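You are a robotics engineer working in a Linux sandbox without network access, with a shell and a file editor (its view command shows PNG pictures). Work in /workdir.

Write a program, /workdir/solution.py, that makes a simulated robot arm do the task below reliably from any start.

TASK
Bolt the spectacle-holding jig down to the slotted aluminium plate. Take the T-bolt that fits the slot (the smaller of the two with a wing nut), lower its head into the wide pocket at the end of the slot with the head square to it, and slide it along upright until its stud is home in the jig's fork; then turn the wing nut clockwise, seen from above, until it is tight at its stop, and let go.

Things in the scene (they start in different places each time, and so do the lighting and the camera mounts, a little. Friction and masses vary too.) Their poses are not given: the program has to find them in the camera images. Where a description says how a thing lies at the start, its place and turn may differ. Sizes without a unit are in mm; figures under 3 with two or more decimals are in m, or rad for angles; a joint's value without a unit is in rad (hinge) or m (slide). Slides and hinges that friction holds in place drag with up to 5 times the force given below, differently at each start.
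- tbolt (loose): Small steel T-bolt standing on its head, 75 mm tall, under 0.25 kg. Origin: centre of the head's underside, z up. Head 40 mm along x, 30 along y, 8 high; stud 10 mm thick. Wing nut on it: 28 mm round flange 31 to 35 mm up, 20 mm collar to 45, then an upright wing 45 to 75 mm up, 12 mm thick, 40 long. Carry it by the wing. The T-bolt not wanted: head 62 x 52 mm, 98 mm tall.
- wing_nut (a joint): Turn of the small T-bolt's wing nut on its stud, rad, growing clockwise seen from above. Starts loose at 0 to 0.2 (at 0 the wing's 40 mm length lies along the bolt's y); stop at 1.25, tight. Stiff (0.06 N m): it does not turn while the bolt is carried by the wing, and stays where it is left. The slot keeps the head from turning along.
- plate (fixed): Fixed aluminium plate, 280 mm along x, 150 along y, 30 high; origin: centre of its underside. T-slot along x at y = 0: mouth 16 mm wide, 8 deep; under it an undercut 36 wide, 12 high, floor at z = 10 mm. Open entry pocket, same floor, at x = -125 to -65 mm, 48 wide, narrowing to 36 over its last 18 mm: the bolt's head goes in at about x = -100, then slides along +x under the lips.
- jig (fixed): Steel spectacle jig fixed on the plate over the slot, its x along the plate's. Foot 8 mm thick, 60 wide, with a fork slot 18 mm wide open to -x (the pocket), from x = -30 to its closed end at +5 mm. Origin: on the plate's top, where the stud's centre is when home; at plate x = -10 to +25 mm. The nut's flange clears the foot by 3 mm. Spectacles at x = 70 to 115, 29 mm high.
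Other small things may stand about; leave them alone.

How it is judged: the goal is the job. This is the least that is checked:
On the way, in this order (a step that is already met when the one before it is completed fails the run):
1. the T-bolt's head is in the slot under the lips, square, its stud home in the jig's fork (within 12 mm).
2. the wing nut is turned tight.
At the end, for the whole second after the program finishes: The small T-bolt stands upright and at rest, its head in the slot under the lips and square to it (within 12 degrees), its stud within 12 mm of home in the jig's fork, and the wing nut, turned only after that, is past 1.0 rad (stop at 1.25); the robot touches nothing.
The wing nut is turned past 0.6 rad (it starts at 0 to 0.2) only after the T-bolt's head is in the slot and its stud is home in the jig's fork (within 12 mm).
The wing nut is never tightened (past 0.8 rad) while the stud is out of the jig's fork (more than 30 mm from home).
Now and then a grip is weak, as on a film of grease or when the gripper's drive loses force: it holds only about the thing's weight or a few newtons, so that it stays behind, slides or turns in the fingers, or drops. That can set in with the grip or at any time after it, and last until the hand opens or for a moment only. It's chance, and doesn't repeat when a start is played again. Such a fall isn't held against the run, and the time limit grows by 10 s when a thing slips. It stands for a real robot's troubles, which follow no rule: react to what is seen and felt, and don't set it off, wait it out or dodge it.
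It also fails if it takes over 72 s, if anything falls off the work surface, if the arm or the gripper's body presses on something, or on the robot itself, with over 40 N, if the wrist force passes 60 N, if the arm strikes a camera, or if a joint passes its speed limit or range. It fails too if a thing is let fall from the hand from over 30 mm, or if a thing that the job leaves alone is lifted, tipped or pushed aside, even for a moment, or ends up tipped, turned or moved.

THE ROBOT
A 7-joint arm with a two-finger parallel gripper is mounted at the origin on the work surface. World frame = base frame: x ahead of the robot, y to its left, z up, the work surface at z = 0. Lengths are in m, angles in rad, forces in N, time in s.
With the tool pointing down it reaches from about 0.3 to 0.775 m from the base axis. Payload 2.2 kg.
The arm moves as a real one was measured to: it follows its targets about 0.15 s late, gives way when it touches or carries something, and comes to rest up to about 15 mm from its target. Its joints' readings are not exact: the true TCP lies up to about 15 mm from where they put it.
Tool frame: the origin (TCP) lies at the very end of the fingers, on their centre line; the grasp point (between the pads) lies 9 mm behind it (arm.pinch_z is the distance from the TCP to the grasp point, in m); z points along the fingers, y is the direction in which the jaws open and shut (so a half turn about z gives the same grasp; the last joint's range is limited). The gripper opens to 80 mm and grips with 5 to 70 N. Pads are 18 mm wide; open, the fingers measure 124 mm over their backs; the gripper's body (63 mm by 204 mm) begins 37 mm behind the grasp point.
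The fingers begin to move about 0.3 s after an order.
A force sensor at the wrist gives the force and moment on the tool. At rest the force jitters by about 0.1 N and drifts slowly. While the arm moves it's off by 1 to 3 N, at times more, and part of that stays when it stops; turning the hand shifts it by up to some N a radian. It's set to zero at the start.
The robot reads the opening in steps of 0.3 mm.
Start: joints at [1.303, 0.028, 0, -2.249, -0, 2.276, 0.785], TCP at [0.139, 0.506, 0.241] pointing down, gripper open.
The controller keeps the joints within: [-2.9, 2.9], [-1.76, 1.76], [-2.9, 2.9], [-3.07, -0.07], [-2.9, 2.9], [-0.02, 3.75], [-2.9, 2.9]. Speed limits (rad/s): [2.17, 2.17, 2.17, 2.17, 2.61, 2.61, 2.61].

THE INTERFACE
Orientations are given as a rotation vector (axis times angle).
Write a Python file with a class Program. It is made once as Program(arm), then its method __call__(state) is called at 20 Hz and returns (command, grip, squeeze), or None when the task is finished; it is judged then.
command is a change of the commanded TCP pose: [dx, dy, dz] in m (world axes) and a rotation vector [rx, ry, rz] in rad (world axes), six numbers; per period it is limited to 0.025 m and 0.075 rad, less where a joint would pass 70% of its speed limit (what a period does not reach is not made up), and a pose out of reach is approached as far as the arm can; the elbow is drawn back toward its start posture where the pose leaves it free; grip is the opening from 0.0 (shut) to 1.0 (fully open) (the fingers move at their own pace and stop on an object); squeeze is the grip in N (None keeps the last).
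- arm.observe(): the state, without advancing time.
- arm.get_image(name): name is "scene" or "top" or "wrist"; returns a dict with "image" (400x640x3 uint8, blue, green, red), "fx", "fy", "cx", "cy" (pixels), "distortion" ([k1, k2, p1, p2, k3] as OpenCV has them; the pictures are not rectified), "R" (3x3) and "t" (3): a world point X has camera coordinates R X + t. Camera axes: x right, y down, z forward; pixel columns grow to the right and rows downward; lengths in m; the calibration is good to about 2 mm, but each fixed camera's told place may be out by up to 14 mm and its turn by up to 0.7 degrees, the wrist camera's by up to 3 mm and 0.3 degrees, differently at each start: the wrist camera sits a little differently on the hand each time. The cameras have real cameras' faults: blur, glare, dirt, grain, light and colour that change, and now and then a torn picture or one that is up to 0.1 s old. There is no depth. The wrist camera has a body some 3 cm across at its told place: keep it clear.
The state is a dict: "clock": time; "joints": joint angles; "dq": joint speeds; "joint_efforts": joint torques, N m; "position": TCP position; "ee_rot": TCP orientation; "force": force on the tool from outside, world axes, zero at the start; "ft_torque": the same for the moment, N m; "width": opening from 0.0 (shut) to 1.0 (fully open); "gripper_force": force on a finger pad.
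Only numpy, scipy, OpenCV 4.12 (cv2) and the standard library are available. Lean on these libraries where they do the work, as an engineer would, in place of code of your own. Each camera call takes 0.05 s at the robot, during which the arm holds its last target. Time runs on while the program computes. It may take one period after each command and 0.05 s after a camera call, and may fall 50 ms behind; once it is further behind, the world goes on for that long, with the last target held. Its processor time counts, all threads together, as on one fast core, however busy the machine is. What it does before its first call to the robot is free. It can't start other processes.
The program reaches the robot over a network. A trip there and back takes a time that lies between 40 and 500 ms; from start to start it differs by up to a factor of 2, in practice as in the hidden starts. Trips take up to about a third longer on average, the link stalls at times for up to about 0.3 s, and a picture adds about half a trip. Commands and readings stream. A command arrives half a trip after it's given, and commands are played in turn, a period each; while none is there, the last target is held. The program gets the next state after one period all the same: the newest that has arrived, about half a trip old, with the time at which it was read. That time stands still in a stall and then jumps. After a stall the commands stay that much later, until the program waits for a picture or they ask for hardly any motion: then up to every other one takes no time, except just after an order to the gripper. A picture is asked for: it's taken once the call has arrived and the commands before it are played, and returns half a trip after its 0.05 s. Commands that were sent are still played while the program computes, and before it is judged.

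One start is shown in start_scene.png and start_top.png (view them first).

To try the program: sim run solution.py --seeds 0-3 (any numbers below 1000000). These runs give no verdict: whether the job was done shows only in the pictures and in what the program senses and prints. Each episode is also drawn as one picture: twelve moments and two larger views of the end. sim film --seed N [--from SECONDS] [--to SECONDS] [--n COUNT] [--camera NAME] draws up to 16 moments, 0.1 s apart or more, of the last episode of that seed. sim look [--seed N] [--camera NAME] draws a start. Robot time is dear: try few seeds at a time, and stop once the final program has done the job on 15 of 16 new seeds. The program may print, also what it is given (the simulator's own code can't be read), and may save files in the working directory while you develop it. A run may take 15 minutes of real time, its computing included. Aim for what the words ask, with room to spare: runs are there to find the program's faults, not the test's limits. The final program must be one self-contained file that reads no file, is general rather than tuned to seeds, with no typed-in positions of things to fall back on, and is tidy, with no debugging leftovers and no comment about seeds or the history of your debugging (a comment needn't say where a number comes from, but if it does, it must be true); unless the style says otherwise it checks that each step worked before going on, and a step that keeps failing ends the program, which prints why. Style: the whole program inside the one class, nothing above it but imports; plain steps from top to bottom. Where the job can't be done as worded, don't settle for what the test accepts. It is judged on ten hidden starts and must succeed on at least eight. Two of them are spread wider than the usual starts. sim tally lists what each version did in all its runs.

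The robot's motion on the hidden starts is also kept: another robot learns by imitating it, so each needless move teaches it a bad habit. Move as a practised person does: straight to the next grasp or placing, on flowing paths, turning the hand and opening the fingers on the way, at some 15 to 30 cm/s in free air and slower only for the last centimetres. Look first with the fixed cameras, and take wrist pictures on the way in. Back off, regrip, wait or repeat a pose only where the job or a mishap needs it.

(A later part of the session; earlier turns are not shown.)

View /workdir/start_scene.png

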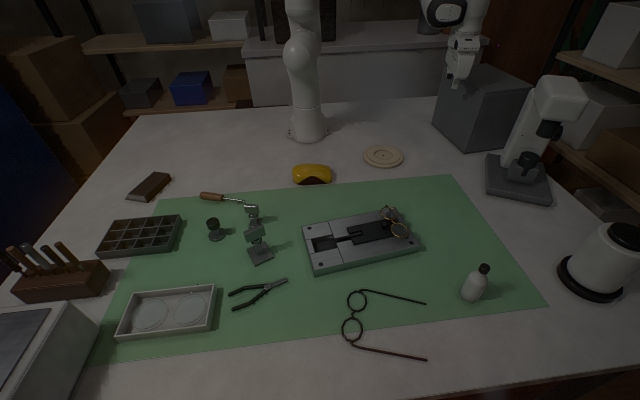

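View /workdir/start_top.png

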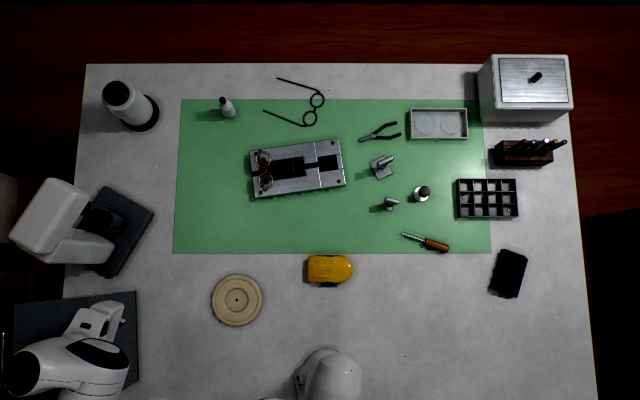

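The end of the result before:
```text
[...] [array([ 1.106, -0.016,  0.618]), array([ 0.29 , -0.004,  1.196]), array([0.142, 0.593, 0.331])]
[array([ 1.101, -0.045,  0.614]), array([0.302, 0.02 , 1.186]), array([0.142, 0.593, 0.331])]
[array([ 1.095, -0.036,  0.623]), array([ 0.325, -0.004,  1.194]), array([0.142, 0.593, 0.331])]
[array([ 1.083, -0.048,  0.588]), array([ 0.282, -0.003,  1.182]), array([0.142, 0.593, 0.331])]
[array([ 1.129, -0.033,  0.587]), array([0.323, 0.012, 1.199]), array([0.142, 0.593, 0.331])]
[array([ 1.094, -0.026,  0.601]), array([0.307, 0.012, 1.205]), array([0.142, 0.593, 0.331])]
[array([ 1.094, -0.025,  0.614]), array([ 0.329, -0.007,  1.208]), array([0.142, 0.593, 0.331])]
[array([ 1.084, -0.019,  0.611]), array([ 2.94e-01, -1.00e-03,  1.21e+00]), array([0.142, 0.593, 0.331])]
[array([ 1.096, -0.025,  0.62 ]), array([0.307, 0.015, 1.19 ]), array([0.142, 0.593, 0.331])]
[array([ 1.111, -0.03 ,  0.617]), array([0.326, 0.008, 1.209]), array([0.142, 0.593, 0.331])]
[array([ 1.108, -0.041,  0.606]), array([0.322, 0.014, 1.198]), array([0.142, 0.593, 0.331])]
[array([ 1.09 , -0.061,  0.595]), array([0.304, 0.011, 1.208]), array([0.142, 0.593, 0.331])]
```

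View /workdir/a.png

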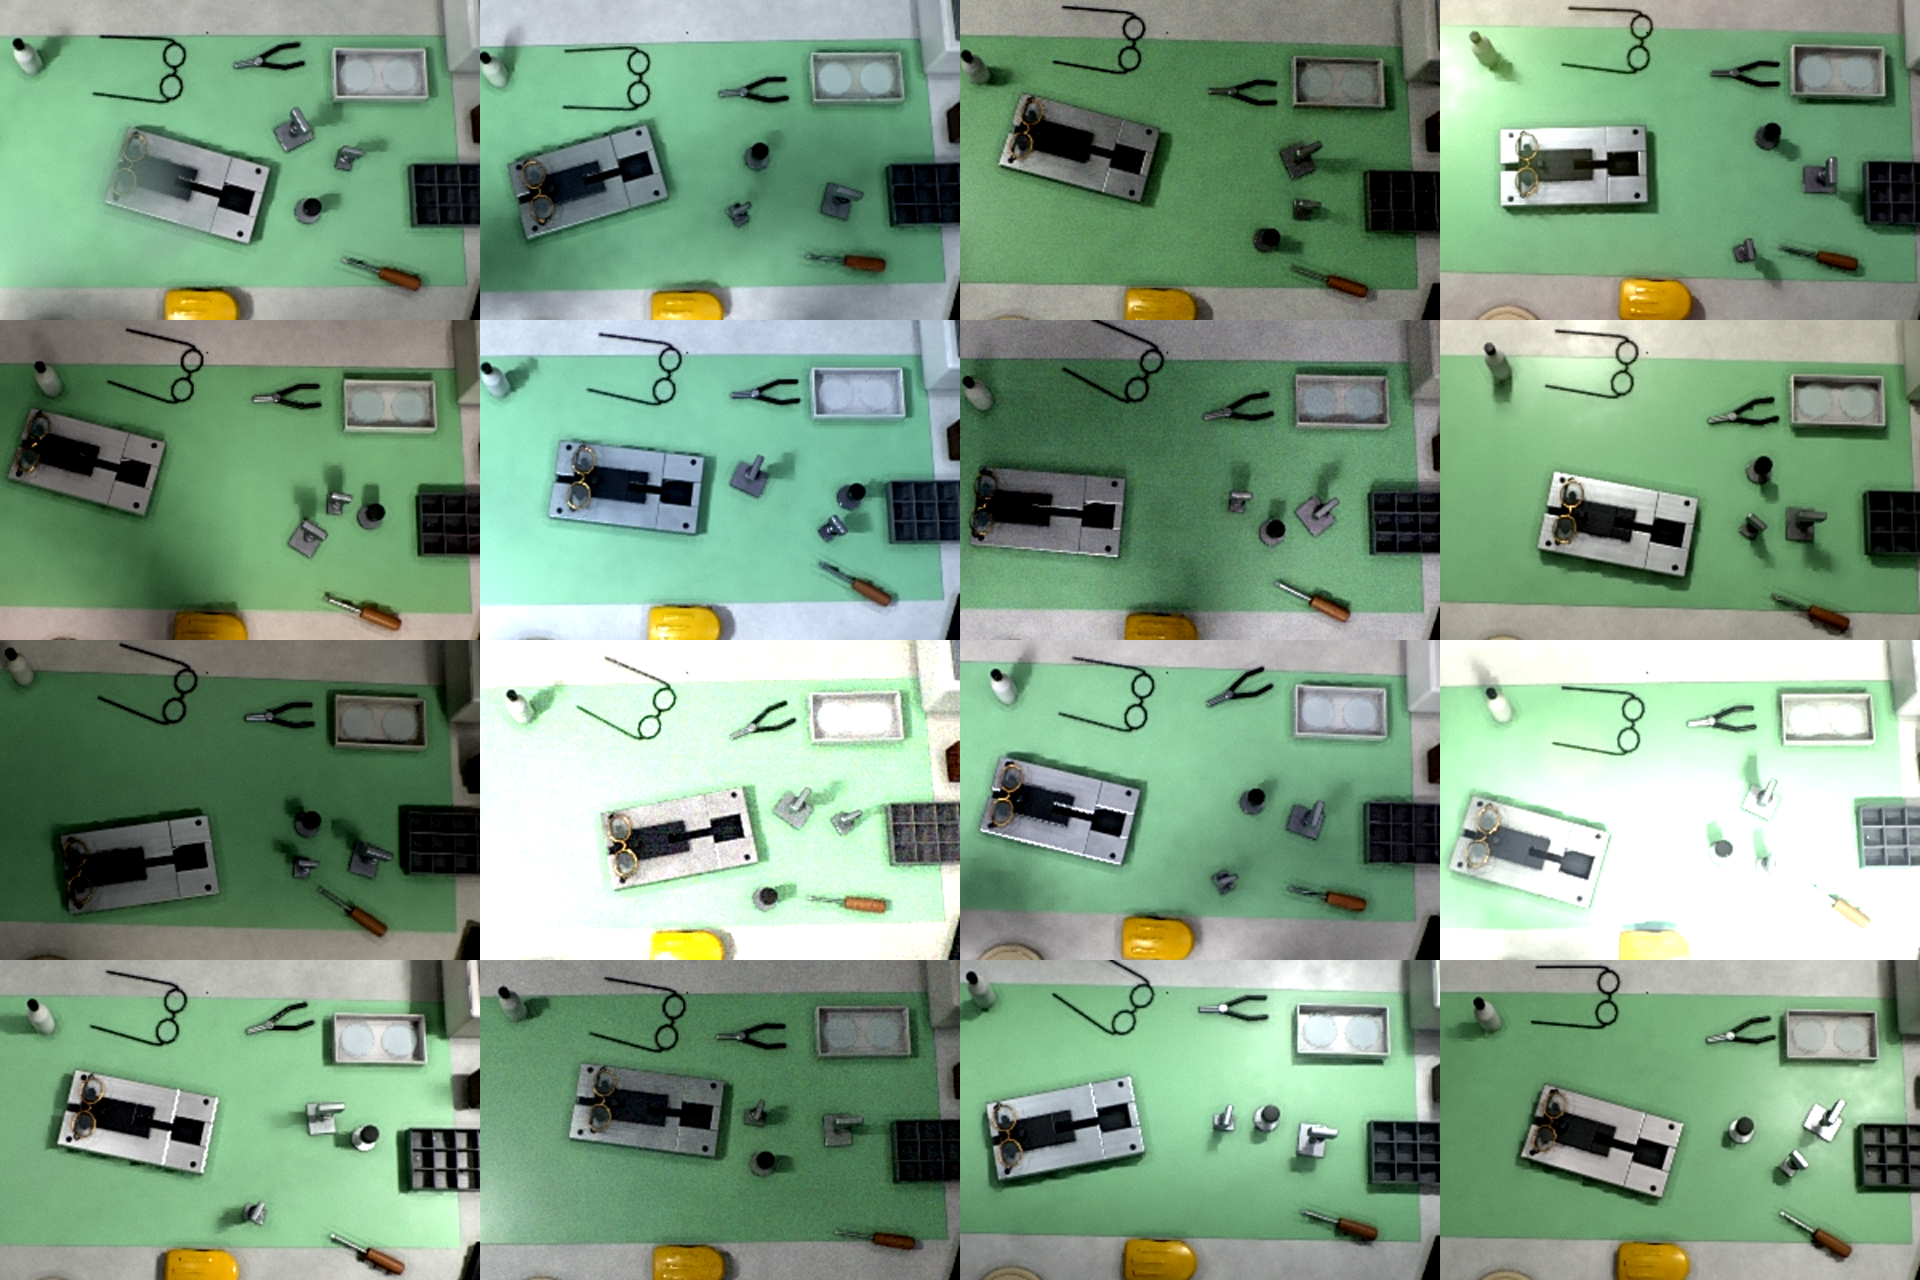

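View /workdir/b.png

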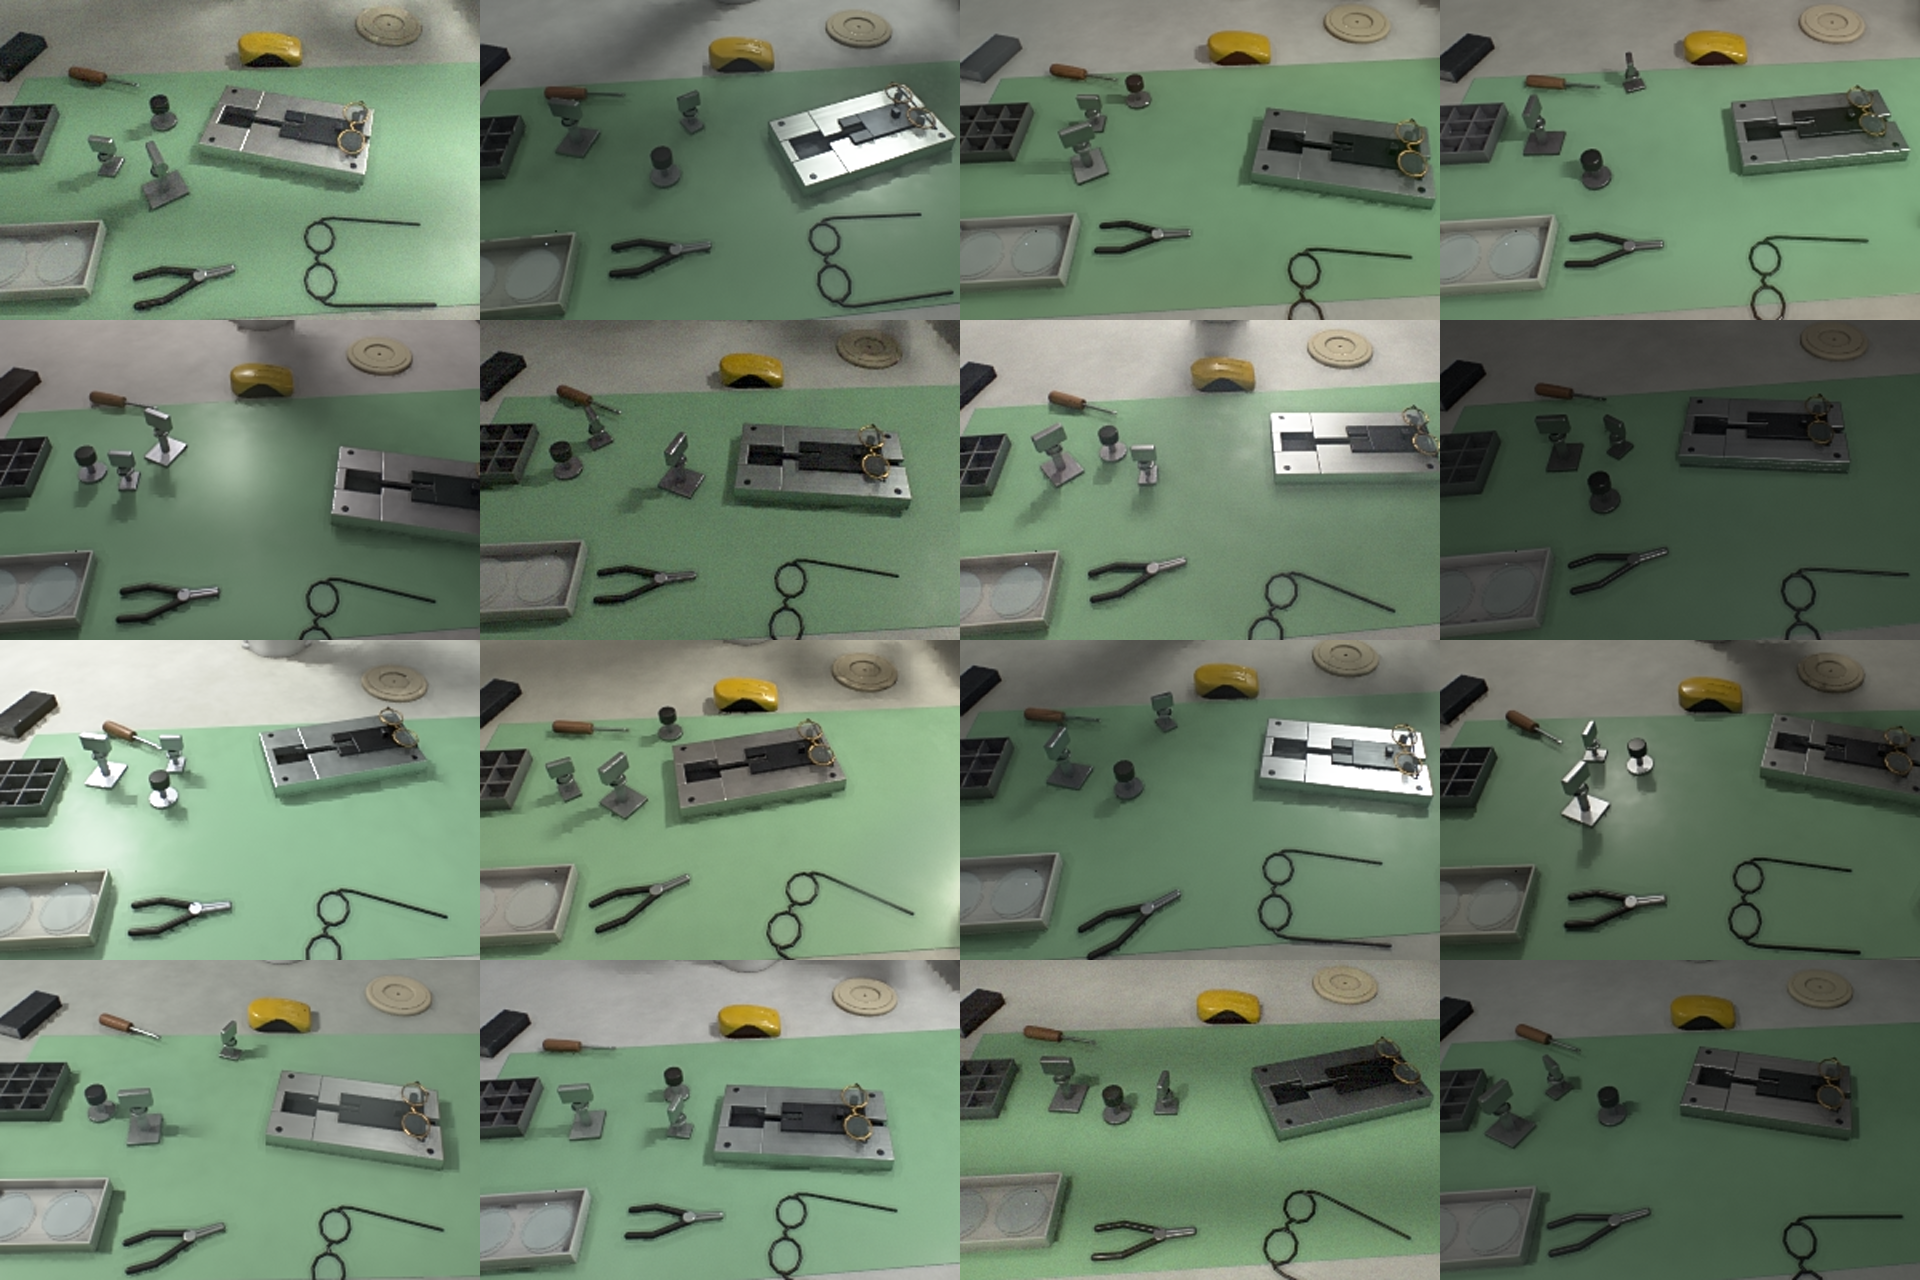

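```bash
cd /workdir; cat > util.py <<'E'
import pickle,cv2,numpy as np
from scipy.spatial.transform import Rotation as Ro
def K(c): return np.array([[c['fx'],0,c['cx']],[0,c['fy'],c['cy']],[0,0,1]])
def back(c,uv,z):
    p=cv2.undistortPoints(np.array(uv,float).reshape(-1,1,2),K(c),c['distortion']).reshape(-1,2)
    d=np.c_[p,np.ones(len(p))]@c['R'];o=-c['R'].T@c['t']
    return o+d*((z-o[2])/d[:,2])[:,None]
def proj(c,X):
    return cv2.projectPoints(np.array(X,float).reshape(-1,3),cv2.Rodrigues(c['R'])[0],c['t'],K(c),c['distortion'])[0].reshape(-1,2)
def load(f): return pickle.load(open(f,'rb'))
def mosaic(L,n,f):
    L=list(L)
    while len(L)%n: L.append(L[0]*0)
    cv2.imwrite(f,np.vstack([np.hstack(L[i:i+n]) for i in range(0,len(L),n)]))
E
python3 -c "
from util import *
d=load('data/s3.pkl');c=d['top']
m=lambda x,y:(200+(x-1440)/1.6,70+y/1.6)
print(back(c,[m(1743,255),m(1818,180),m(1768,140)],0.005))
print(back(c,[m(1627,163),m(1590,163)],0.03))
print(back(c,[(80,200),(50,260),(135,300)],0.25))
"
cat > survey.py <<'E'
import numpy as np, pickle
from scipy.spatial.transform import Rotation as Ro
class Program:
    def __init__(s, arm):
        s.arm=arm; s.g=s.run(); s.log=[]; s.pics=[]; s.grip=1.0
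    def __call__(s, st):
        s.st=st
        c=next(s.g,None)
        if c is None:
            pickle.dump((s.log,s.pics),open('data/survey.pkl','wb')); return None
        s.log.append((st,s.p.copy(),s.R.as_rotvec()))
        return c,s.grip,20
    def move(s,p,yaw,T,wait):
        p0=s.p.copy();R0=s.R;R1=Ro.from_euler('z',yaw)*Ro.from_euler('x',np.pi);dr=(R1*R0.inv()).as_rotvec()
        n=int(T*20)
        for i in range(1,n+1):
            u=i/n;u=u*u*(3-2*u)
            q=p0+(np.array(p)-p0)*u;R=Ro.from_rotvec(dr*u)*R0
            c=np.r_[q-s.p,(R*s.R.inv()).as_rotvec()];s.p=q;s.R=R
            yield c
        for i in range(int(wait*20)): yield np.zeros(6)
    def pic(s): s.pics.append((s.arm.get_image('wrist'),s.arm.observe()))
    def run(s):
        s.p=s.st['position'].copy();s.R=Ro.from_rotvec(s.st['ee_rot'])
        yield from s.move([0.54,0.05,0.22],0,2.8,1); s.pic()
        s.grip=0.4
        yield from s.move([0.54,0.0,0.12],0,1,1); s.pic()
        yield from s.move([0.54,0.07,0.08],0,1,1); s.pic()
        yield from s.move([0.53,-0.22,0.15],0,1.8,1); s.pic()
        yield from s.move([0.40,-0.17,0.14],1.2,1.5,1); s.pic()
        yield from s.move([0.40,-0.17,0.11],1.2,0.6,1); s.pic()
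        for d in ([.005,0,0],[.005,0,0],[0,.005,0],[0,.005,0],[-.005,0,0],[-.005,0,0],[0,0,.005],[0,0,-.005]):
            yield from s.move(s.p+d,1.2,0.2,0.5)
E
sim run survey.py --seeds 3
python3 -c "
from util import *
np.set_printoptions(precision=2,suppress=True,linewidth=200)
L,P=load('data/survey.pkl')
mosaic([cv2.resize(p['image'],None,fx=1.5,fy=1.5,interpolation=cv2.INTER_CUBIC) for p,_ in P],2,'a.png')
for i,(s,p,r) in enumerate(L):
    if i%3==0: print(i,round(s['clock'],2),p*1e3,(s['position']-p)*1e3,(Ro.from_rotvec(s['ee_rot'])*Ro.from_rotvec(r).inv()).as_rotvec()*57.3,s['force'],s['ft_torque'],round(s['width'],2))
for c,s in P:
    R=Ro.from_rotvec(s['ee_rot']).as_matrix();print(1e3*R.T@(-c['R'].T@c['t']-s['position']),s['joints'])
"
```

View /workdir/a.png

```text
[[ 0.39608455 -0.18777493  0.005     ]
 [ 0.54618823 -0.3345175   0.005     ]
 [ 0.62397979 -0.23670773  0.005     ]]
[[0.56590044 0.03912644 0.03      ]
 [0.56430262 0.11008783 0.03      ]]
[[0.43514394 0.62587623 0.25      ]
 [0.28437135 0.68523293 0.25      ]
 [0.19401381 0.46568713 0.25      ]]
seed 3: ran (24.11 s)
  peaks (forces smoothed over 0.04 s; joint_speed as a share of its limit): {'wrist_N': 0.93, 'joint_speed': 0.45}
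seed 3 drawn, picture: /workdir/pics/film_18_3.png
1 run
0 0.0 [139.28 505.8  239.58] [-0.38  0.43  0.02] [-0.    0.    0.07] [0. 0. 0.] [-0.   -0.01 -0.01] 1.0
3 0.05 [144.75 499.58 239.31] [-5.85  6.65  0.29] [-0.    0.    1.09] [-0.03 -0.04  0.07] [-0.   -0.01  0.  ] 1.0
6 0.21 [156.13 486.62 238.76] [-17.23  19.6    0.84] [-0.    0.01  3.21] [-0.12  0.04  0.06] [0.   0.01 0.  ] 1.0
9 0.34 [172.7  467.78 237.95] [-33.64  38.4    1.65] [-0.01  0.01  6.27] [-0.66  0.19 -0.05] [0.02 0.05 0.02] 1.0
12 0.48 [193.71 443.88 236.92] [-49.42  59.19   1.  ] [-0.23  0.09  9.55] [-0.51 -0.44  0.23] [0.02 0.05 0.01] 1.0
15 0.66 [218.42 415.78 235.71] [-58.    74.42  -1.76] [-0.83  0.36 12.03] [-0.56  1.03 -0.07] [0.08 0.04 0.  ] 1.0
18 0.8 [246.09 384.31 234.36] [-67.43  87.19  -1.4 ] [-1.18  0.67 14.54] [-0.64  1.   -1.31] [0.08 0.02 0.01] 1.0
21 0.96 [275.97 350.31 232.9 ] [-73.74  93.53   0.14] [-1.38  1.15 16.26] [-0.45  0.56 -0.34] [0.07 0.02 0.01] 1.0
24 1.1 [307.34 314.63 231.37] [-80.95 100.68   1.21] [-1.34  1.48 17.81] [ 0.24  0.58 -0.76] [0.08 0.01 0.02] 1.0
27 1.25 [339.45 278.11 229.8 ] [-84.55 103.97   1.55] [-1.22  1.57 18.67] [-0.57 -0.13  0.48] [ 0.06 -0.    0.  ] 1.0
30 1.38 [371.56 241.59 228.23] [-89.79 108.89   2.07] [-1.06  1.59 19.74] [-0.86  0.04  0.67] [ 0.07 -0.01 -0.01] 1.0
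33 1.55 [402.93 205.91 226.7 ] [-86.58 103.27   2.59] [-0.79  1.54 19.12] [ 0.23 -1.27 -0.56] [ 0.06 -0.01  0.01] 1.0
36 1.7 [432.81 171.92 225.24] [-85.18  99.47   3.26] [-0.51  1.43 18.73] [0.85 0.37 0.96] [ 0.05 -0.05  0.  ] 1.0
39 1.84 [460.48 140.45 223.89] [-85.47  94.91   4.51] [-0.07  1.17 18.2 ] [ 0.49 -1.97  0.11] [ 0.02 -0.06 -0.  ] 1.0
42 2.01 [485.19 112.34 222.68] [-81.03  81.59   5.85] [ 0.46  0.63 16.27] [-0.63  0.58 -0.14] [-0.01  0.   -0.01] 1.0
45 2.16 [506.2   88.45 221.65] [-74.38  71.03   7.25] [ 0.26  0.12 14.88] [-0.65 -0.31 -0.21] [-0.02 -0.01 -0.  ] 1.0
48 2.31 [522.77  69.6  220.84] [-64.29  58.73   6.96] [-0.23 -0.12 13.08] [ 1.12 -0.41 -0.4 ] [-0.01 -0.01  0.  ] 1.0
51 2.46 [534.15  56.65 220.29] [-51.51  45.39   5.6 ] [-0.4  -0.27 10.54] [-0.54 -0.34  0.96] [ 0.   -0.02 -0.  ] 1.0
54 2.6 [539.62  50.43 220.02] [-36.96  30.71   4.05] [-0.48 -0.47  7.79] [ 0.29 -0.26 -1.06] [-0.   -0.03 -0.01] 1.0
57 2.75 [540.  50. 220.] [-20.09  13.44   2.29] [-0.54 -0.73  4.74] [ 0.73 -0.52 -0.08] [-0.01 -0.02  0.  ] 1.0
60 2.89 [540.  50. 220.] [-8.38  1.55  0.84] [-0.61 -0.94  2.74] [-0.1  -0.59 -0.54] [-0.04 -0.02 -0.01] 1.0
63 3.04 [540.  50. 220.] [-1.85 -3.41 -0.45] [-0.64 -1.03  1.8 ] [ 0.15 -0.92 -0.33] [-0.03 -0.   -0.01] 1.0
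66 3.2 [540.  50. 220.] [-0.76 -1.93 -1.12] [-0.58 -1.01  1.59] [-0.16 -0.1  -0.19] [0.04 0.04 0.01] 1.0
69 3.36 [540.  50. 220.] [-0.67 -1.06 -1.26] [-0.47 -1.    1.51] [-0.13 -0.32 -0.28] [ 0.03  0.03 -0.01] 1.0
72 3.49 [540.  50. 220.] [-0.53 -1.32 -1.38] [-0.38 -0.98  1.45] [-0.1  -0.35 -0.08] [ 0.02  0.02 -0.01] 1.0
75 3.63 [540.  50. 220.] [-0.42 -1.17 -1.5 ] [-0.29 -0.97  1.41] [-0.01 -0.3  -0.35] [ 0.01  0.02 -0.01] 1.0
78 4.19 [540.    46.96 213.93] [-0.16  2.44  4.26] [-0.01 -0.93  1.29] [-0.1  -0.04 -0.22] [0.01 0.01 0.  ] 1.0
81 4.32 [540.   39.2 198.4] [-0.15 10.25 19.8 ] [-0.01 -0.93  1.29] [-0.08 -0.16 -0.2 ] [0.   0.01 0.  ] 1.0
84 4.49 [540.    28.74 177.47] [-0.17 20.51 40.55] [ 0.01 -0.91  1.26] [-0.22  0.34  0.29] [0.06 0.01 0.01] 1.0
87 4.63 [540.   17.6 155.2] [-0.79 27.84 58.53] [-0.1  -0.46  0.88] [-0.48  0.58  0.65] [ 0.07 -0.02  0.01] 0.98
90 4.78 [540.     7.81 135.62] [-3.18 28.64 63.58] [-0.51  0.69  0.03] [-0.07 -0.49  0.34] [ 0.05 -0.   -0.01] 0.81
93 4.94 [540.    1.4 122.8] [-3.85 22.99 52.87] [-1.03  1.02 -0.49] [-0.84  0.15 -0.44] [ 0.03 -0.03  0.01] 0.62
96 5.08 [540.   0. 120.] [-3.96 13.44 33.27] [-1.15  1.12 -0.56] [ 0.31 -0.86 -0.31] [ 0.03 -0.03 -0.01] 0.45
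99 5.22 [540.   0. 120.] [-3.46  4.25 14.56] [-1.15  1.14 -0.56] [-0.07 -1.67 -0.5 ] [ 0.01 -0.03 -0.01] 0.4
102 5.39 [540.   0. 120.] [-2.79 -1.94  0.73] [-1.13  1.1  -0.52] [ 0.02 -0.5  -0.61] [ 0.   -0.04  0.01] 0.4
105 5.52 [540.   0. 120.] [-2.4  -2.18 -1.69] [-1.03  1.01 -0.5 ] [-0.21 -0.13 -0.16] [ 0.03 -0.01 -0.01] 0.4
108 5.68 [540.   0. 120.] [-1.95 -0.79 -1.81] [-0.86  0.89 -0.42] [-0.04 -0.06 -0.15] [ 0.04 -0.03  0.02] 0.4
111 5.84 [540.   0. 120.] [-1.89 -0.62 -2.01] [-0.71  0.88 -0.46] [-0.03 -0.32 -0.18] [ 0.02 -0.03 -0.  ] 0.4
114 5.97 [540.   0. 120.] [-1.85 -0.56 -2.17] [-0.58  0.87 -0.5 ] [ 0.13 -0.14 -0.28] [ 0.03 -0.03 -0.02] 0.4
117 6.53 [540.     1.96 118.88] [-1.75 -1.73 -1.58] [-0.14  0.85 -0.59] [-0.13 -0.12 -0.13] [-0.   -0.03  0.  ] 0.4
120 6.68 [540.    10.94 113.75] [ -1.74 -10.7    3.54] [-0.13  0.85 -0.59] [-0.14 -0.01 -0.03] [ 0.01 -0.04  0.01] 0.4
123 6.82 [540.    24.64 105.92] [ -1.73 -24.19  11.36] [-0.12  0.85 -0.58] [-0.09 -0.25 -0.04] [ 0.01 -0.04 -0.01] 0.4
126 6.96 [540.    40.23  97.01] [ -1.79 -37.69  20.15] [-0.03  0.86 -0.39] [-0.04 -0.43 -0.15] [-0.06 -0.01  0.  ] 0.4
129 7.13 [540.    54.88  88.64] [ -2.06 -41.44  26.58] [0.25 0.9  0.59] [ 0.7  -0.38 -0.83] [-0.03 -0.03  0.01] 0.4
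132 7.28 [540.    65.75  82.43] [ -2.73 -38.88  25.53] [0.5  0.95 0.96] [-0.04 -0.35 -0.31] [-0.01 -0.03  0.  ] 0.4
135 7.4 [540.  70.  80.] [ -3.73 -30.    19.17] [0.61 0.97 1.01] [-0.26 -0.2  -0.71] [-0.02 -0.04 -0.  ] 0.4
138 7.58 [540.  70.  80.] [ -5.38 -12.76   8.49] [0.64 0.91 1.  ] [-0.07  0.74 -0.87] [ 0.1  -0.01 -0.01] 0.4
141 7.72 [540.  70.  80.] [-5.72 -5.74  4.08] [0.58 0.82 0.95] [-0.11 -0.59 -0.21] [-0.01 -0.02  0.  ] 0.4
144 7.88 [540.  70.  80.] [-5.39 -1.01  1.62] [0.56 0.8  0.9 ] [-0.12 -0.01  0.  ] [ 0.03 -0.03  0.01] 0.4
147 8.03 [540.  70.  80.] [-4.96 -0.51  1.09] [0.52 0.78 0.87] [-0.12 -0.01 -0.1 ] [ 0.02 -0.02 -0.01] 0.4
150 8.17 [540.  70.  80.] [-4.7  -0.53  1.26] [0.48 0.75 0.87] [-0.09 -0.25 -0.29] [-0.01 -0.02  0.01] 0.4
153 8.3 [540.  70.  80.] [-4.69 -0.58  1.27] [0.43 0.75 0.88] [-0.16 -0.28 -0.17] [-0.   -0.03 -0.  ] 0.4
156 8.48 [539.98  69.34  80.16] [-4.65  0.    1.11] [0.37 0.74 0.88] [-0.09 -0.27 -0.23] [-0.01 -0.03 -0.  ] 0.4
159 9.05 [539.66  60.05  82.4 ] [-4.4   9.72 -1.15] [0.27 0.73 0.9 ] [-0.15 -0.07 -0.37] [ 0.01 -0.02  0.  ] 0.4
162 9.2 [539.01  41.37  86.91] [-3.75 28.4  -5.65] [0.27 0.73 0.9 ] [-0.07 -0.16 -0.42] [ 0.01 -0.01  0.01] 0.4
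165 9.34 [538.11  15.3   93.2 ] [ -2.69  53.13 -11.95] [0.24 0.73 0.81] [-0.43  0.32 -0.12] [ 0.05 -0.01  0.01] 0.4
168 9.5 [537.03 -16.14 100.79] [ -0.33  74.01 -19.51] [ 0.11  0.71 -0.06] [ 0.32 -0.22  0.51] [ 0.07 -0.02  0.01] 0.4
171 9.66 [535.83 -50.93 109.19] [  3.79  86.21 -25.87] [ 0.05  0.49 -1.  ] [-0.51  0.41 -0.29] [ 0.08  0.   -0.01] 0.4
174 9.81 [534.58 -87.07 117.91] [  9.11  92.29 -28.06] [-0.03 -0.21 -1.22] [ 0.22  0.4  -0.18] [ 0.04 -0.01 -0.  ] 0.4
177 9.95 [ 533.36 -122.54  126.47] [ 12.    95.09 -28.99] [-0.23 -0.92 -1.25] [ 0.22 -0.17 -0.02] [ 0.06 -0.   -0.01] 0.4
180 10.11 [ 532.23 -155.32  134.39] [ 10.94  89.15 -27.86] [-0.48 -1.17 -1.22] [-0.16  0.57 -0.53] [ 0.04  0.01 -0.01] 0.4
183 10.26 [ 531.26 -183.4   141.17] [  7.22  80.44 -25.5 ] [-0.71 -1.29 -1.16] [ 0.14 -0.86  0.35] [ 0.03  0.05 -0.01] 0.4
186 10.41 [ 530.53 -204.77  146.32] [  4.62  66.9  -21.  ] [-0.91 -1.36 -1.09] [-0.5  -0.54 -0.86] [ 0.02  0.04 -0.01] 0.4
189 10.55 [ 530.09 -217.41  149.38] [  3.34  49.73 -16.01] [-1.08 -1.34 -1.  ] [-0.38 -0.04  0.26] [ 0.01  0.03 -0.01] 0.4
192 10.71 [ 530. -220.  150.] [ 1.36 25.09 -8.7 ] [-1.18 -1.28 -0.91] [ 0.62 -0.4  -0.59] [-0.02  0.04  0.  ] 0.4
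195 10.86 [ 530. -220.  150.] [-0.26  7.21 -2.72] [-1.19 -1.24 -0.83] [ 0.24 -0.28 -0.2 ] [-0.03  0.03 -0.01] 0.4
198 11.01 [ 530. -220.  150.] [-1.23 -1.55  0.48] [-1.17 -1.18 -0.77] [ 0.13 -0.71 -0.03] [-0.03  0.06 -0.01] 0.4
201 11.08 [ 530. -220.  150.] [-1.32 -2.31  0.79] [-1.16 -1.14 -0.75] [-0.05 -0.39 -0.23] [ 0.01  0.04 -0.  ] 0.4
204 11.3 [ 530. -220.  150.] [-0.8  -0.27 -0.13] [-1.07 -1.07 -0.56] [-0.13 -0.17 -0.59] [ 0.06  0.04 -0.  ] 0.4
207 11.45 [ 530. -220.  150.] [-0.75 -0.2  -0.2 ] [-1.02 -1.08 -0.56] [-0.22 -0.07 -0.35] [ 0.03  0.03 -0.01] 0.4
210 11.61 [ 530. -220.  150.] [-0.69 -0.3  -0.19] [-0.94 -1.12 -0.6 ] [-0.12 -0.14 -0.37] [ 0.04  0.04 -0.  ] 0.4
213 12.18 [ 528.34 -219.36  149.87] [ 1.29 -0.39 -0.22] [-0.64 -1.23 -1.52] [-0.05 -0.12 -0.21] [ 0.01  0.05 -0.  ] 0.4
216 12.32 [ 520.37 -216.3   149.26] [ 9.28 -3.47  0.4 ] [-0.59 -1.26 -5.74] [-0.01 -0.19 -0.4 ] [ 0.02  0.04 -0.01] 0.4
219 12.45 [ 507.2  -211.23  148.25] [22.49 -8.45  1.41] [ -0.5  -1.3 -12.7] [-0.06 -0.27 -0.36] [0.02 0.03 0.01] 0.4
222 12.61 [ 490.38 -204.76  146.95] [ 39.1  -14.2    2.39] [ -0.29  -1.25 -20.45] [ 0.2  -0.24 -0.07] [ 0.01  0.02 -0.  ] 0.4
225 12.75 [ 471.49 -197.5   145.5 ] [ 53.58 -19.75  -0.05] [  0.04  -0.72 -26.74] [ 0.87 -0.75 -0.31] [-0.02 -0.04 -0.02] 0.4
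228 12.91 [ 452.08 -190.03  144.01] [ 59.96 -22.7   -3.74] [  0.33   0.42 -30.4 ] [ 1.35  0.06 -0.83] [-0.04 -0.03 -0.02] 0.4
231 13.07 [ 433.7  -182.96  142.59] [ 58.15 -21.96  -3.05] [  0.64   1.47 -30.63] [ 0.33 -1.05  0.37] [-0.04 -0.02  0.  ] 0.4
234 13.22 [ 417.93 -176.9   141.38] [ 55.5  -20.86  -1.81] [  0.8    1.71 -30.09] [-0.85 -0.22 -0.06] [-0.05 -0.02 -0.01] 0.4
237 13.37 [ 406.32 -172.43  140.49] [ 47.37 -17.45  -2.39] [  0.96   1.77 -26.33] [ 0.26 -0.92  1.38] [-0.04 -0.02 -0.  ] 0.4
240 13.52 [ 400.42 -170.16  140.03] [ 34.57 -12.4   -3.47] [  1.11   1.74 -19.88] [-0.18 -0.71 -1.35] [-0.05  0.   -0.  ] 0.4
243 13.68 [ 400. -170.  140.] [18.32 -6.07 -4.06] [  1.21   1.62 -11.38] [-0.59 -0.33 -0.49] [-0.06  0.01  0.  ] 0.4
246 13.82 [ 400. -170.  140.] [ 7.51 -1.74 -3.89] [ 1.23  1.46 -5.59] [-0.13 -0.68 -0.24] [-0.05  0.03  0.02] 0.4
249 13.95 [ 400. -170.  140.] [ 2.13  0.47 -3.16] [ 1.19  1.28 -2.53] [-0.61  0.19 -0.19] [-0.05  0.02  0.01] 0.4
252 14.11 [ 400. -170.  140.] [ 1.22  0.87 -2.21] [ 1.13  1.12 -1.46] [-0.15  0.13 -0.14] [-0.05 -0.02 -0.01] 0.4
255 14.27 [ 400. -170.  140.] [ 1.3   0.82 -2.18] [ 1.12  1.1  -1.24] [-0.19  0.12 -0.27] [-0.06  0.   -0.01] 0.4
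258 14.4 [ 400. -170.  140.] [ 1.3   0.82 -2.18] [ 1.12  1.1  -1.2 ] [-0.   -0.08 -0.34] [-0.04  0.   -0.01] 0.4
261 14.55 [ 400. -170.  140.] [ 1.3   0.81 -2.18] [ 1.12  1.1  -1.19] [-0.06 -0.04 -0.33] [-0.06 -0.02 -0.02] 0.4
264 15.08 [ 400.   -170.    135.31] [1.3  0.81 2.51] [ 1.11  1.1  -1.18] [-0.14  0.04 -0.27] [-0.06 -0.   -0.  ] 0.4
267 15.24 [ 400. -170.  125.] [ 1.29  0.81 12.82] [ 1.11  1.1  -1.18] [-0.12  0.05 -0.22] [-0.06 -0.01 -0.  ] 0.4
270 15.4 [ 400.   -170.    114.69] [ 1.17  0.86 22.96] [ 1.11  1.09 -1.18] [ 0.13  0.1  -0.33] [-0.05 -0.03 -0.01] 0.4
273 15.54 [ 400. -170.  110.] [-0.45  1.5  25.39] [ 1.05  0.97 -1.18] [ 0.36 -0.12  0.22] [-0.05 -0.02  0.01] 0.4
276 15.7 [ 400. -170.  110.] [-2.69  2.3  16.58] [ 0.97  0.87 -1.17] [ 0.61 -0.25 -0.15] [-0.05  0.01 -0.  ] 0.4
279 15.84 [ 400. -170.  110.] [-3.02  2.36  6.08] [ 0.95  0.9  -1.16] [-0.16 -0.08 -0.71] [-0.05 -0.   -0.01] 0.4
282 16.0 [ 400. -170.  110.] [-3.04  2.32 -0.71] [ 0.93  0.9  -1.15] [ 0.17 -0.18 -0.8 ] [-0.06  0.    0.  ] 0.4
285 16.13 [ 400. -170.  110.] [-2.72  2.17 -0.89] [ 0.9   0.82 -1.15] [-0.01 -0.12 -0.18] [-0.07 -0.    0.01] 0.4
288 16.29 [ 400. -170.  110.] [-2.63  2.13 -0.85] [ 0.89  0.8  -1.15] [-0.12 -0.08 -0.17] [-0.04 -0.01  0.01] 0.4
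291 16.45 [ 400. -170.  110.] [-2.62  2.13 -0.85] [ 0.89  0.8  -1.15] [-0.05 -0.1  -0.2 ] [-0.05 -0.01 -0.01] 0.4
294 16.6 [ 400.78 -170.    110.  ] [-3.4   2.13 -0.84] [ 0.89  0.8  -1.15] [-0.15 -0.04 -0.31] [-0.04 -0.01  0.01] 0.4
297 17.12 [ 405. -170.  110.] [-7.63  2.13 -0.86] [ 0.89  0.8  -1.15] [-0.1  -0.23 -0.21] [-0.05  0.01 -0.02] 0.4
300 17.27 [ 405. -170.  110.] [-7.62  2.13 -0.85] [ 0.89  0.8  -1.15] [-0.11 -0.14 -0.34] [-0.05  0.01 -0.01] 0.4
303 17.43 [ 405. -170.  110.] [-6.38  1.59 -0.04] [ 0.82  0.66 -1.13] [-0.41 -0.07 -0.5 ] [-0.03  0.03 -0.  ] 0.4
306 17.57 [ 405. -170.  110.] [-4.12  0.83  1.43] [ 0.72  0.42 -1.1 ] [-0.01  0.06 -0.13] [-0.04 -0.01 -0.01] 0.4
309 17.73 [ 407.5 -170.   110. ] [-6.49  0.81  1.49] [ 0.72  0.41 -1.1 ] [-0.05  0.03 -0.29] [-0.06 -0.   -0.  ] 0.4
312 17.86 [ 410. -170.  110.] [-8.99  0.81  1.49] [ 0.72  0.41 -1.1 ] [ 0.02 -0.06 -0.2 ] [-0.04 -0.    0.  ] 0.4
315 18.02 [ 410. -170.  110.] [-8.99  0.81  1.5 ] [ 0.72  0.41 -1.1 ] [-0.1  -0.1  -0.27] [-0.04  0.02 -0.01] 0.4
318 18.18 [ 410. -170.  110.] [-6.57  0.79  2.16] [ 0.66  0.26 -0.97] [ 0.4  -0.49 -0.12] [-0.05  0.02  0.01] 0.4
321 18.33 [ 410. -170.  110.] [-4.1   0.83  1.92] [ 0.64  0.2  -0.85] [0.17 0.24 0.05] [-0.04  0.   -0.  ] 0.4
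324 18.48 [ 410.   -165.78  110.  ] [-4.12 -3.36  1.17] [ 0.67  0.28 -0.85] [ 0.02 -0.03 -0.34] [-0.03  0.01 -0.01] 0.4
327 18.62 [ 410. -165.  110.] [-4.1  -4.15  1.14] [ 0.68  0.28 -0.85] [ 0.12 -0.02 -0.22] [-0.05  0.02  0.  ] 0.4
330 18.77 [ 410. -165.  110.] [-3.99 -4.    1.16] [ 0.67  0.28 -0.82] [-0.06 -0.41 -0.28] [-0.07  0.02 -0.01] 0.4
333 18.93 [ 410. -165.  110.] [-2.8  -1.1   1.16] [ 0.68  0.27 -0.42] [ 0.07  0.02 -0.04] [-0.02  0.01 -0.  ] 0.4
336 19.07 [ 410.   -164.22  110.  ] [-2.28 -0.59  1.16] [ 0.68  0.27 -0.24] [ 0.03  0.05 -0.3 ] [-0.02  0.   -0.01] 0.4
339 19.23 [ 410. -160.  110.] [-2.28 -4.8   1.16] [ 0.68  0.28 -0.24] [-0.19 -0.25 -0.28] [-0.06  0.01  0.01] 0.4
342 19.37 [ 410. -160.  110.] [-2.28 -4.8   1.16] [ 0.68  0.27 -0.24] [-0.11 -0.19 -0.22] [-0.06  0.02  0.  ] 0.4
345 19.5 [ 410. -160.  110.] [-2.19 -4.59  1.17] [ 0.68  0.27 -0.21] [-0.13 -0.62 -0.26] [-0.08  0.02 -0.  ] 0.4
348 19.67 [ 410. -160.  110.] [-1.01 -1.63  1.17] [0.69 0.27 0.2 ] [ 0.11  0.3  -0.09] [-0.01 -0.02  0.01] 0.4
351 19.82 [ 407.5 -160.   110. ] [ 1.79 -0.88  1.16] [0.69 0.27 0.31] [ 0.12 -0.09 -0.17] [-0.04  0.01  0.01] 0.4
354 19.98 [ 405. -160.  110.] [ 4.28 -0.89  1.17] [0.69 0.27 0.31] [ 0.05  0.17 -0.04] [-0.04  0.02 -0.  ] 0.4
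357 20.12 [ 405. -160.  110.] [ 4.28 -0.89  1.17] [0.69 0.27 0.31] [ 0.02  0.08 -0.16] [-0.03  0.01  0.  ] 0.4
360 20.28 [ 405. -160.  110.] [ 2.58 -0.21  0.03] [0.76 0.46 0.31] [-0.13 -0.15 -0.41] [-0.05  0.   -0.  ] 0.4
363 20.43 [ 405. -160.  110.] [ 0.79  0.49 -1.15] [0.84 0.65 0.31] [-0.24  0.02 -0.39] [-0.05  0.03 -0.  ] 0.4
366 20.57 [ 400.78 -160.    110.  ] [ 4.98  0.51 -1.17] [0.84 0.66 0.31] [-0.04 -0.03 -0.31] [-0.05  0.01  0.  ] 0.4
369 20.72 [ 400. -160.  110.] [ 5.75  0.5  -1.17] [0.84 0.66 0.3 ] [-0.15  0.04 -0.26] [-0.03  0.01  0.  ] 0.4
372 20.88 [ 400. -160.  110.] [ 5.57  0.57 -1.29] [0.85 0.68 0.3 ] [0.3  0.16 0.01] [-0.05 -0.03  0.02] 0.4
375 21.02 [ 400. -160.  110.] [ 2.9   0.83 -2.86] [0.94 0.94 0.21] [-0.36  0.23 -0.52] [-0.05  0.01 -0.01] 0.4
378 21.18 [ 400.   -160.    110.78] [ 1.73  0.81 -4.3 ] [0.98 1.05 0.15] [ 0.01 -0.1  -0.18] [-0.04 -0.    0.02] 0.4
381 21.31 [ 400. -160.  115.] [ 1.74  0.8  -8.49] [0.98 1.04 0.15] [-0.03 -0.03 -0.12] [-0.05 -0.   -0.01] 0.4
384 21.48 [ 400. -160.  115.] [ 1.73  0.81 -8.5 ] [0.98 1.04 0.15] [-0.04  0.05 -0.15] [-0.05 -0.    0.  ] 0.4
387 21.6 [ 400. -160.  115.] [ 1.95  0.71 -8.06] [0.96 0.99 0.15] [-0.34  0.08 -0.25] [-0.05  0.01  0.02] 0.4
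390 21.77 [ 400. -160.  115.] [ 3.63  0.02 -4.4 ] [0.78 0.55 0.15] [0.2  0.25 0.04] [-0.04 -0.02  0.  ] 0.4
393 21.93 [ 400.  -160.   112.5] [ 3.51  0.05 -0.7 ] [0.72 0.43 0.15] [-0.07  0.17 -0.03] [-0.03  0.01  0.01] 0.4
396 22.07 [ 400. -160.  110.] [3.06 0.24 1.55] [0.74 0.47 0.16] [ 0.01  0.04 -0.37] [-0.05  0.02 -0.01] 0.4
399 22.22 [ 400. -160.  110.] [3.04 0.24 1.53] [0.74 0.47 0.15] [-0.01 -0.02 -0.3 ] [-0.04 -0.01  0.01] 0.4
402 22.38 [ 400. -160.  110.] [1.77 0.74 0.69] [0.8  0.61 0.15] [-0.1   0.36 -0.15] [-0.05 -0.    0.  ] 0.4
405 22.52 [ 400. -160.  110.] [ 0.42  1.27 -0.18] [0.85 0.75 0.15] [-0.08 -0.01 -0.26] [-0.04  0.02  0.01] 0.4
[ 83.96 -19.82 -91.73] [ 0.36  0.11 -0.27 -2.22  0.04  2.34  0.83]
[ 84.03 -19.81 -91.74] [ 0.15  0.3  -0.14 -2.25  0.07  2.54  0.75]
[ 84.08 -19.55 -91.68] [ 0.18  0.38 -0.05 -2.25  0.05  2.62  0.86]
[ 84.02 -19.78 -91.63] [-0.3   0.3  -0.1  -2.15  0.04  2.48  0.38]
[ 84.05 -19.76 -91.66] [-0.41  0.01  0.01 -2.59  0.02  2.58 -0.81]
[ 84.05 -19.76 -91.66] [-0.41  0.08  0.01 -2.62  0.02  2.68 -0.81]
```

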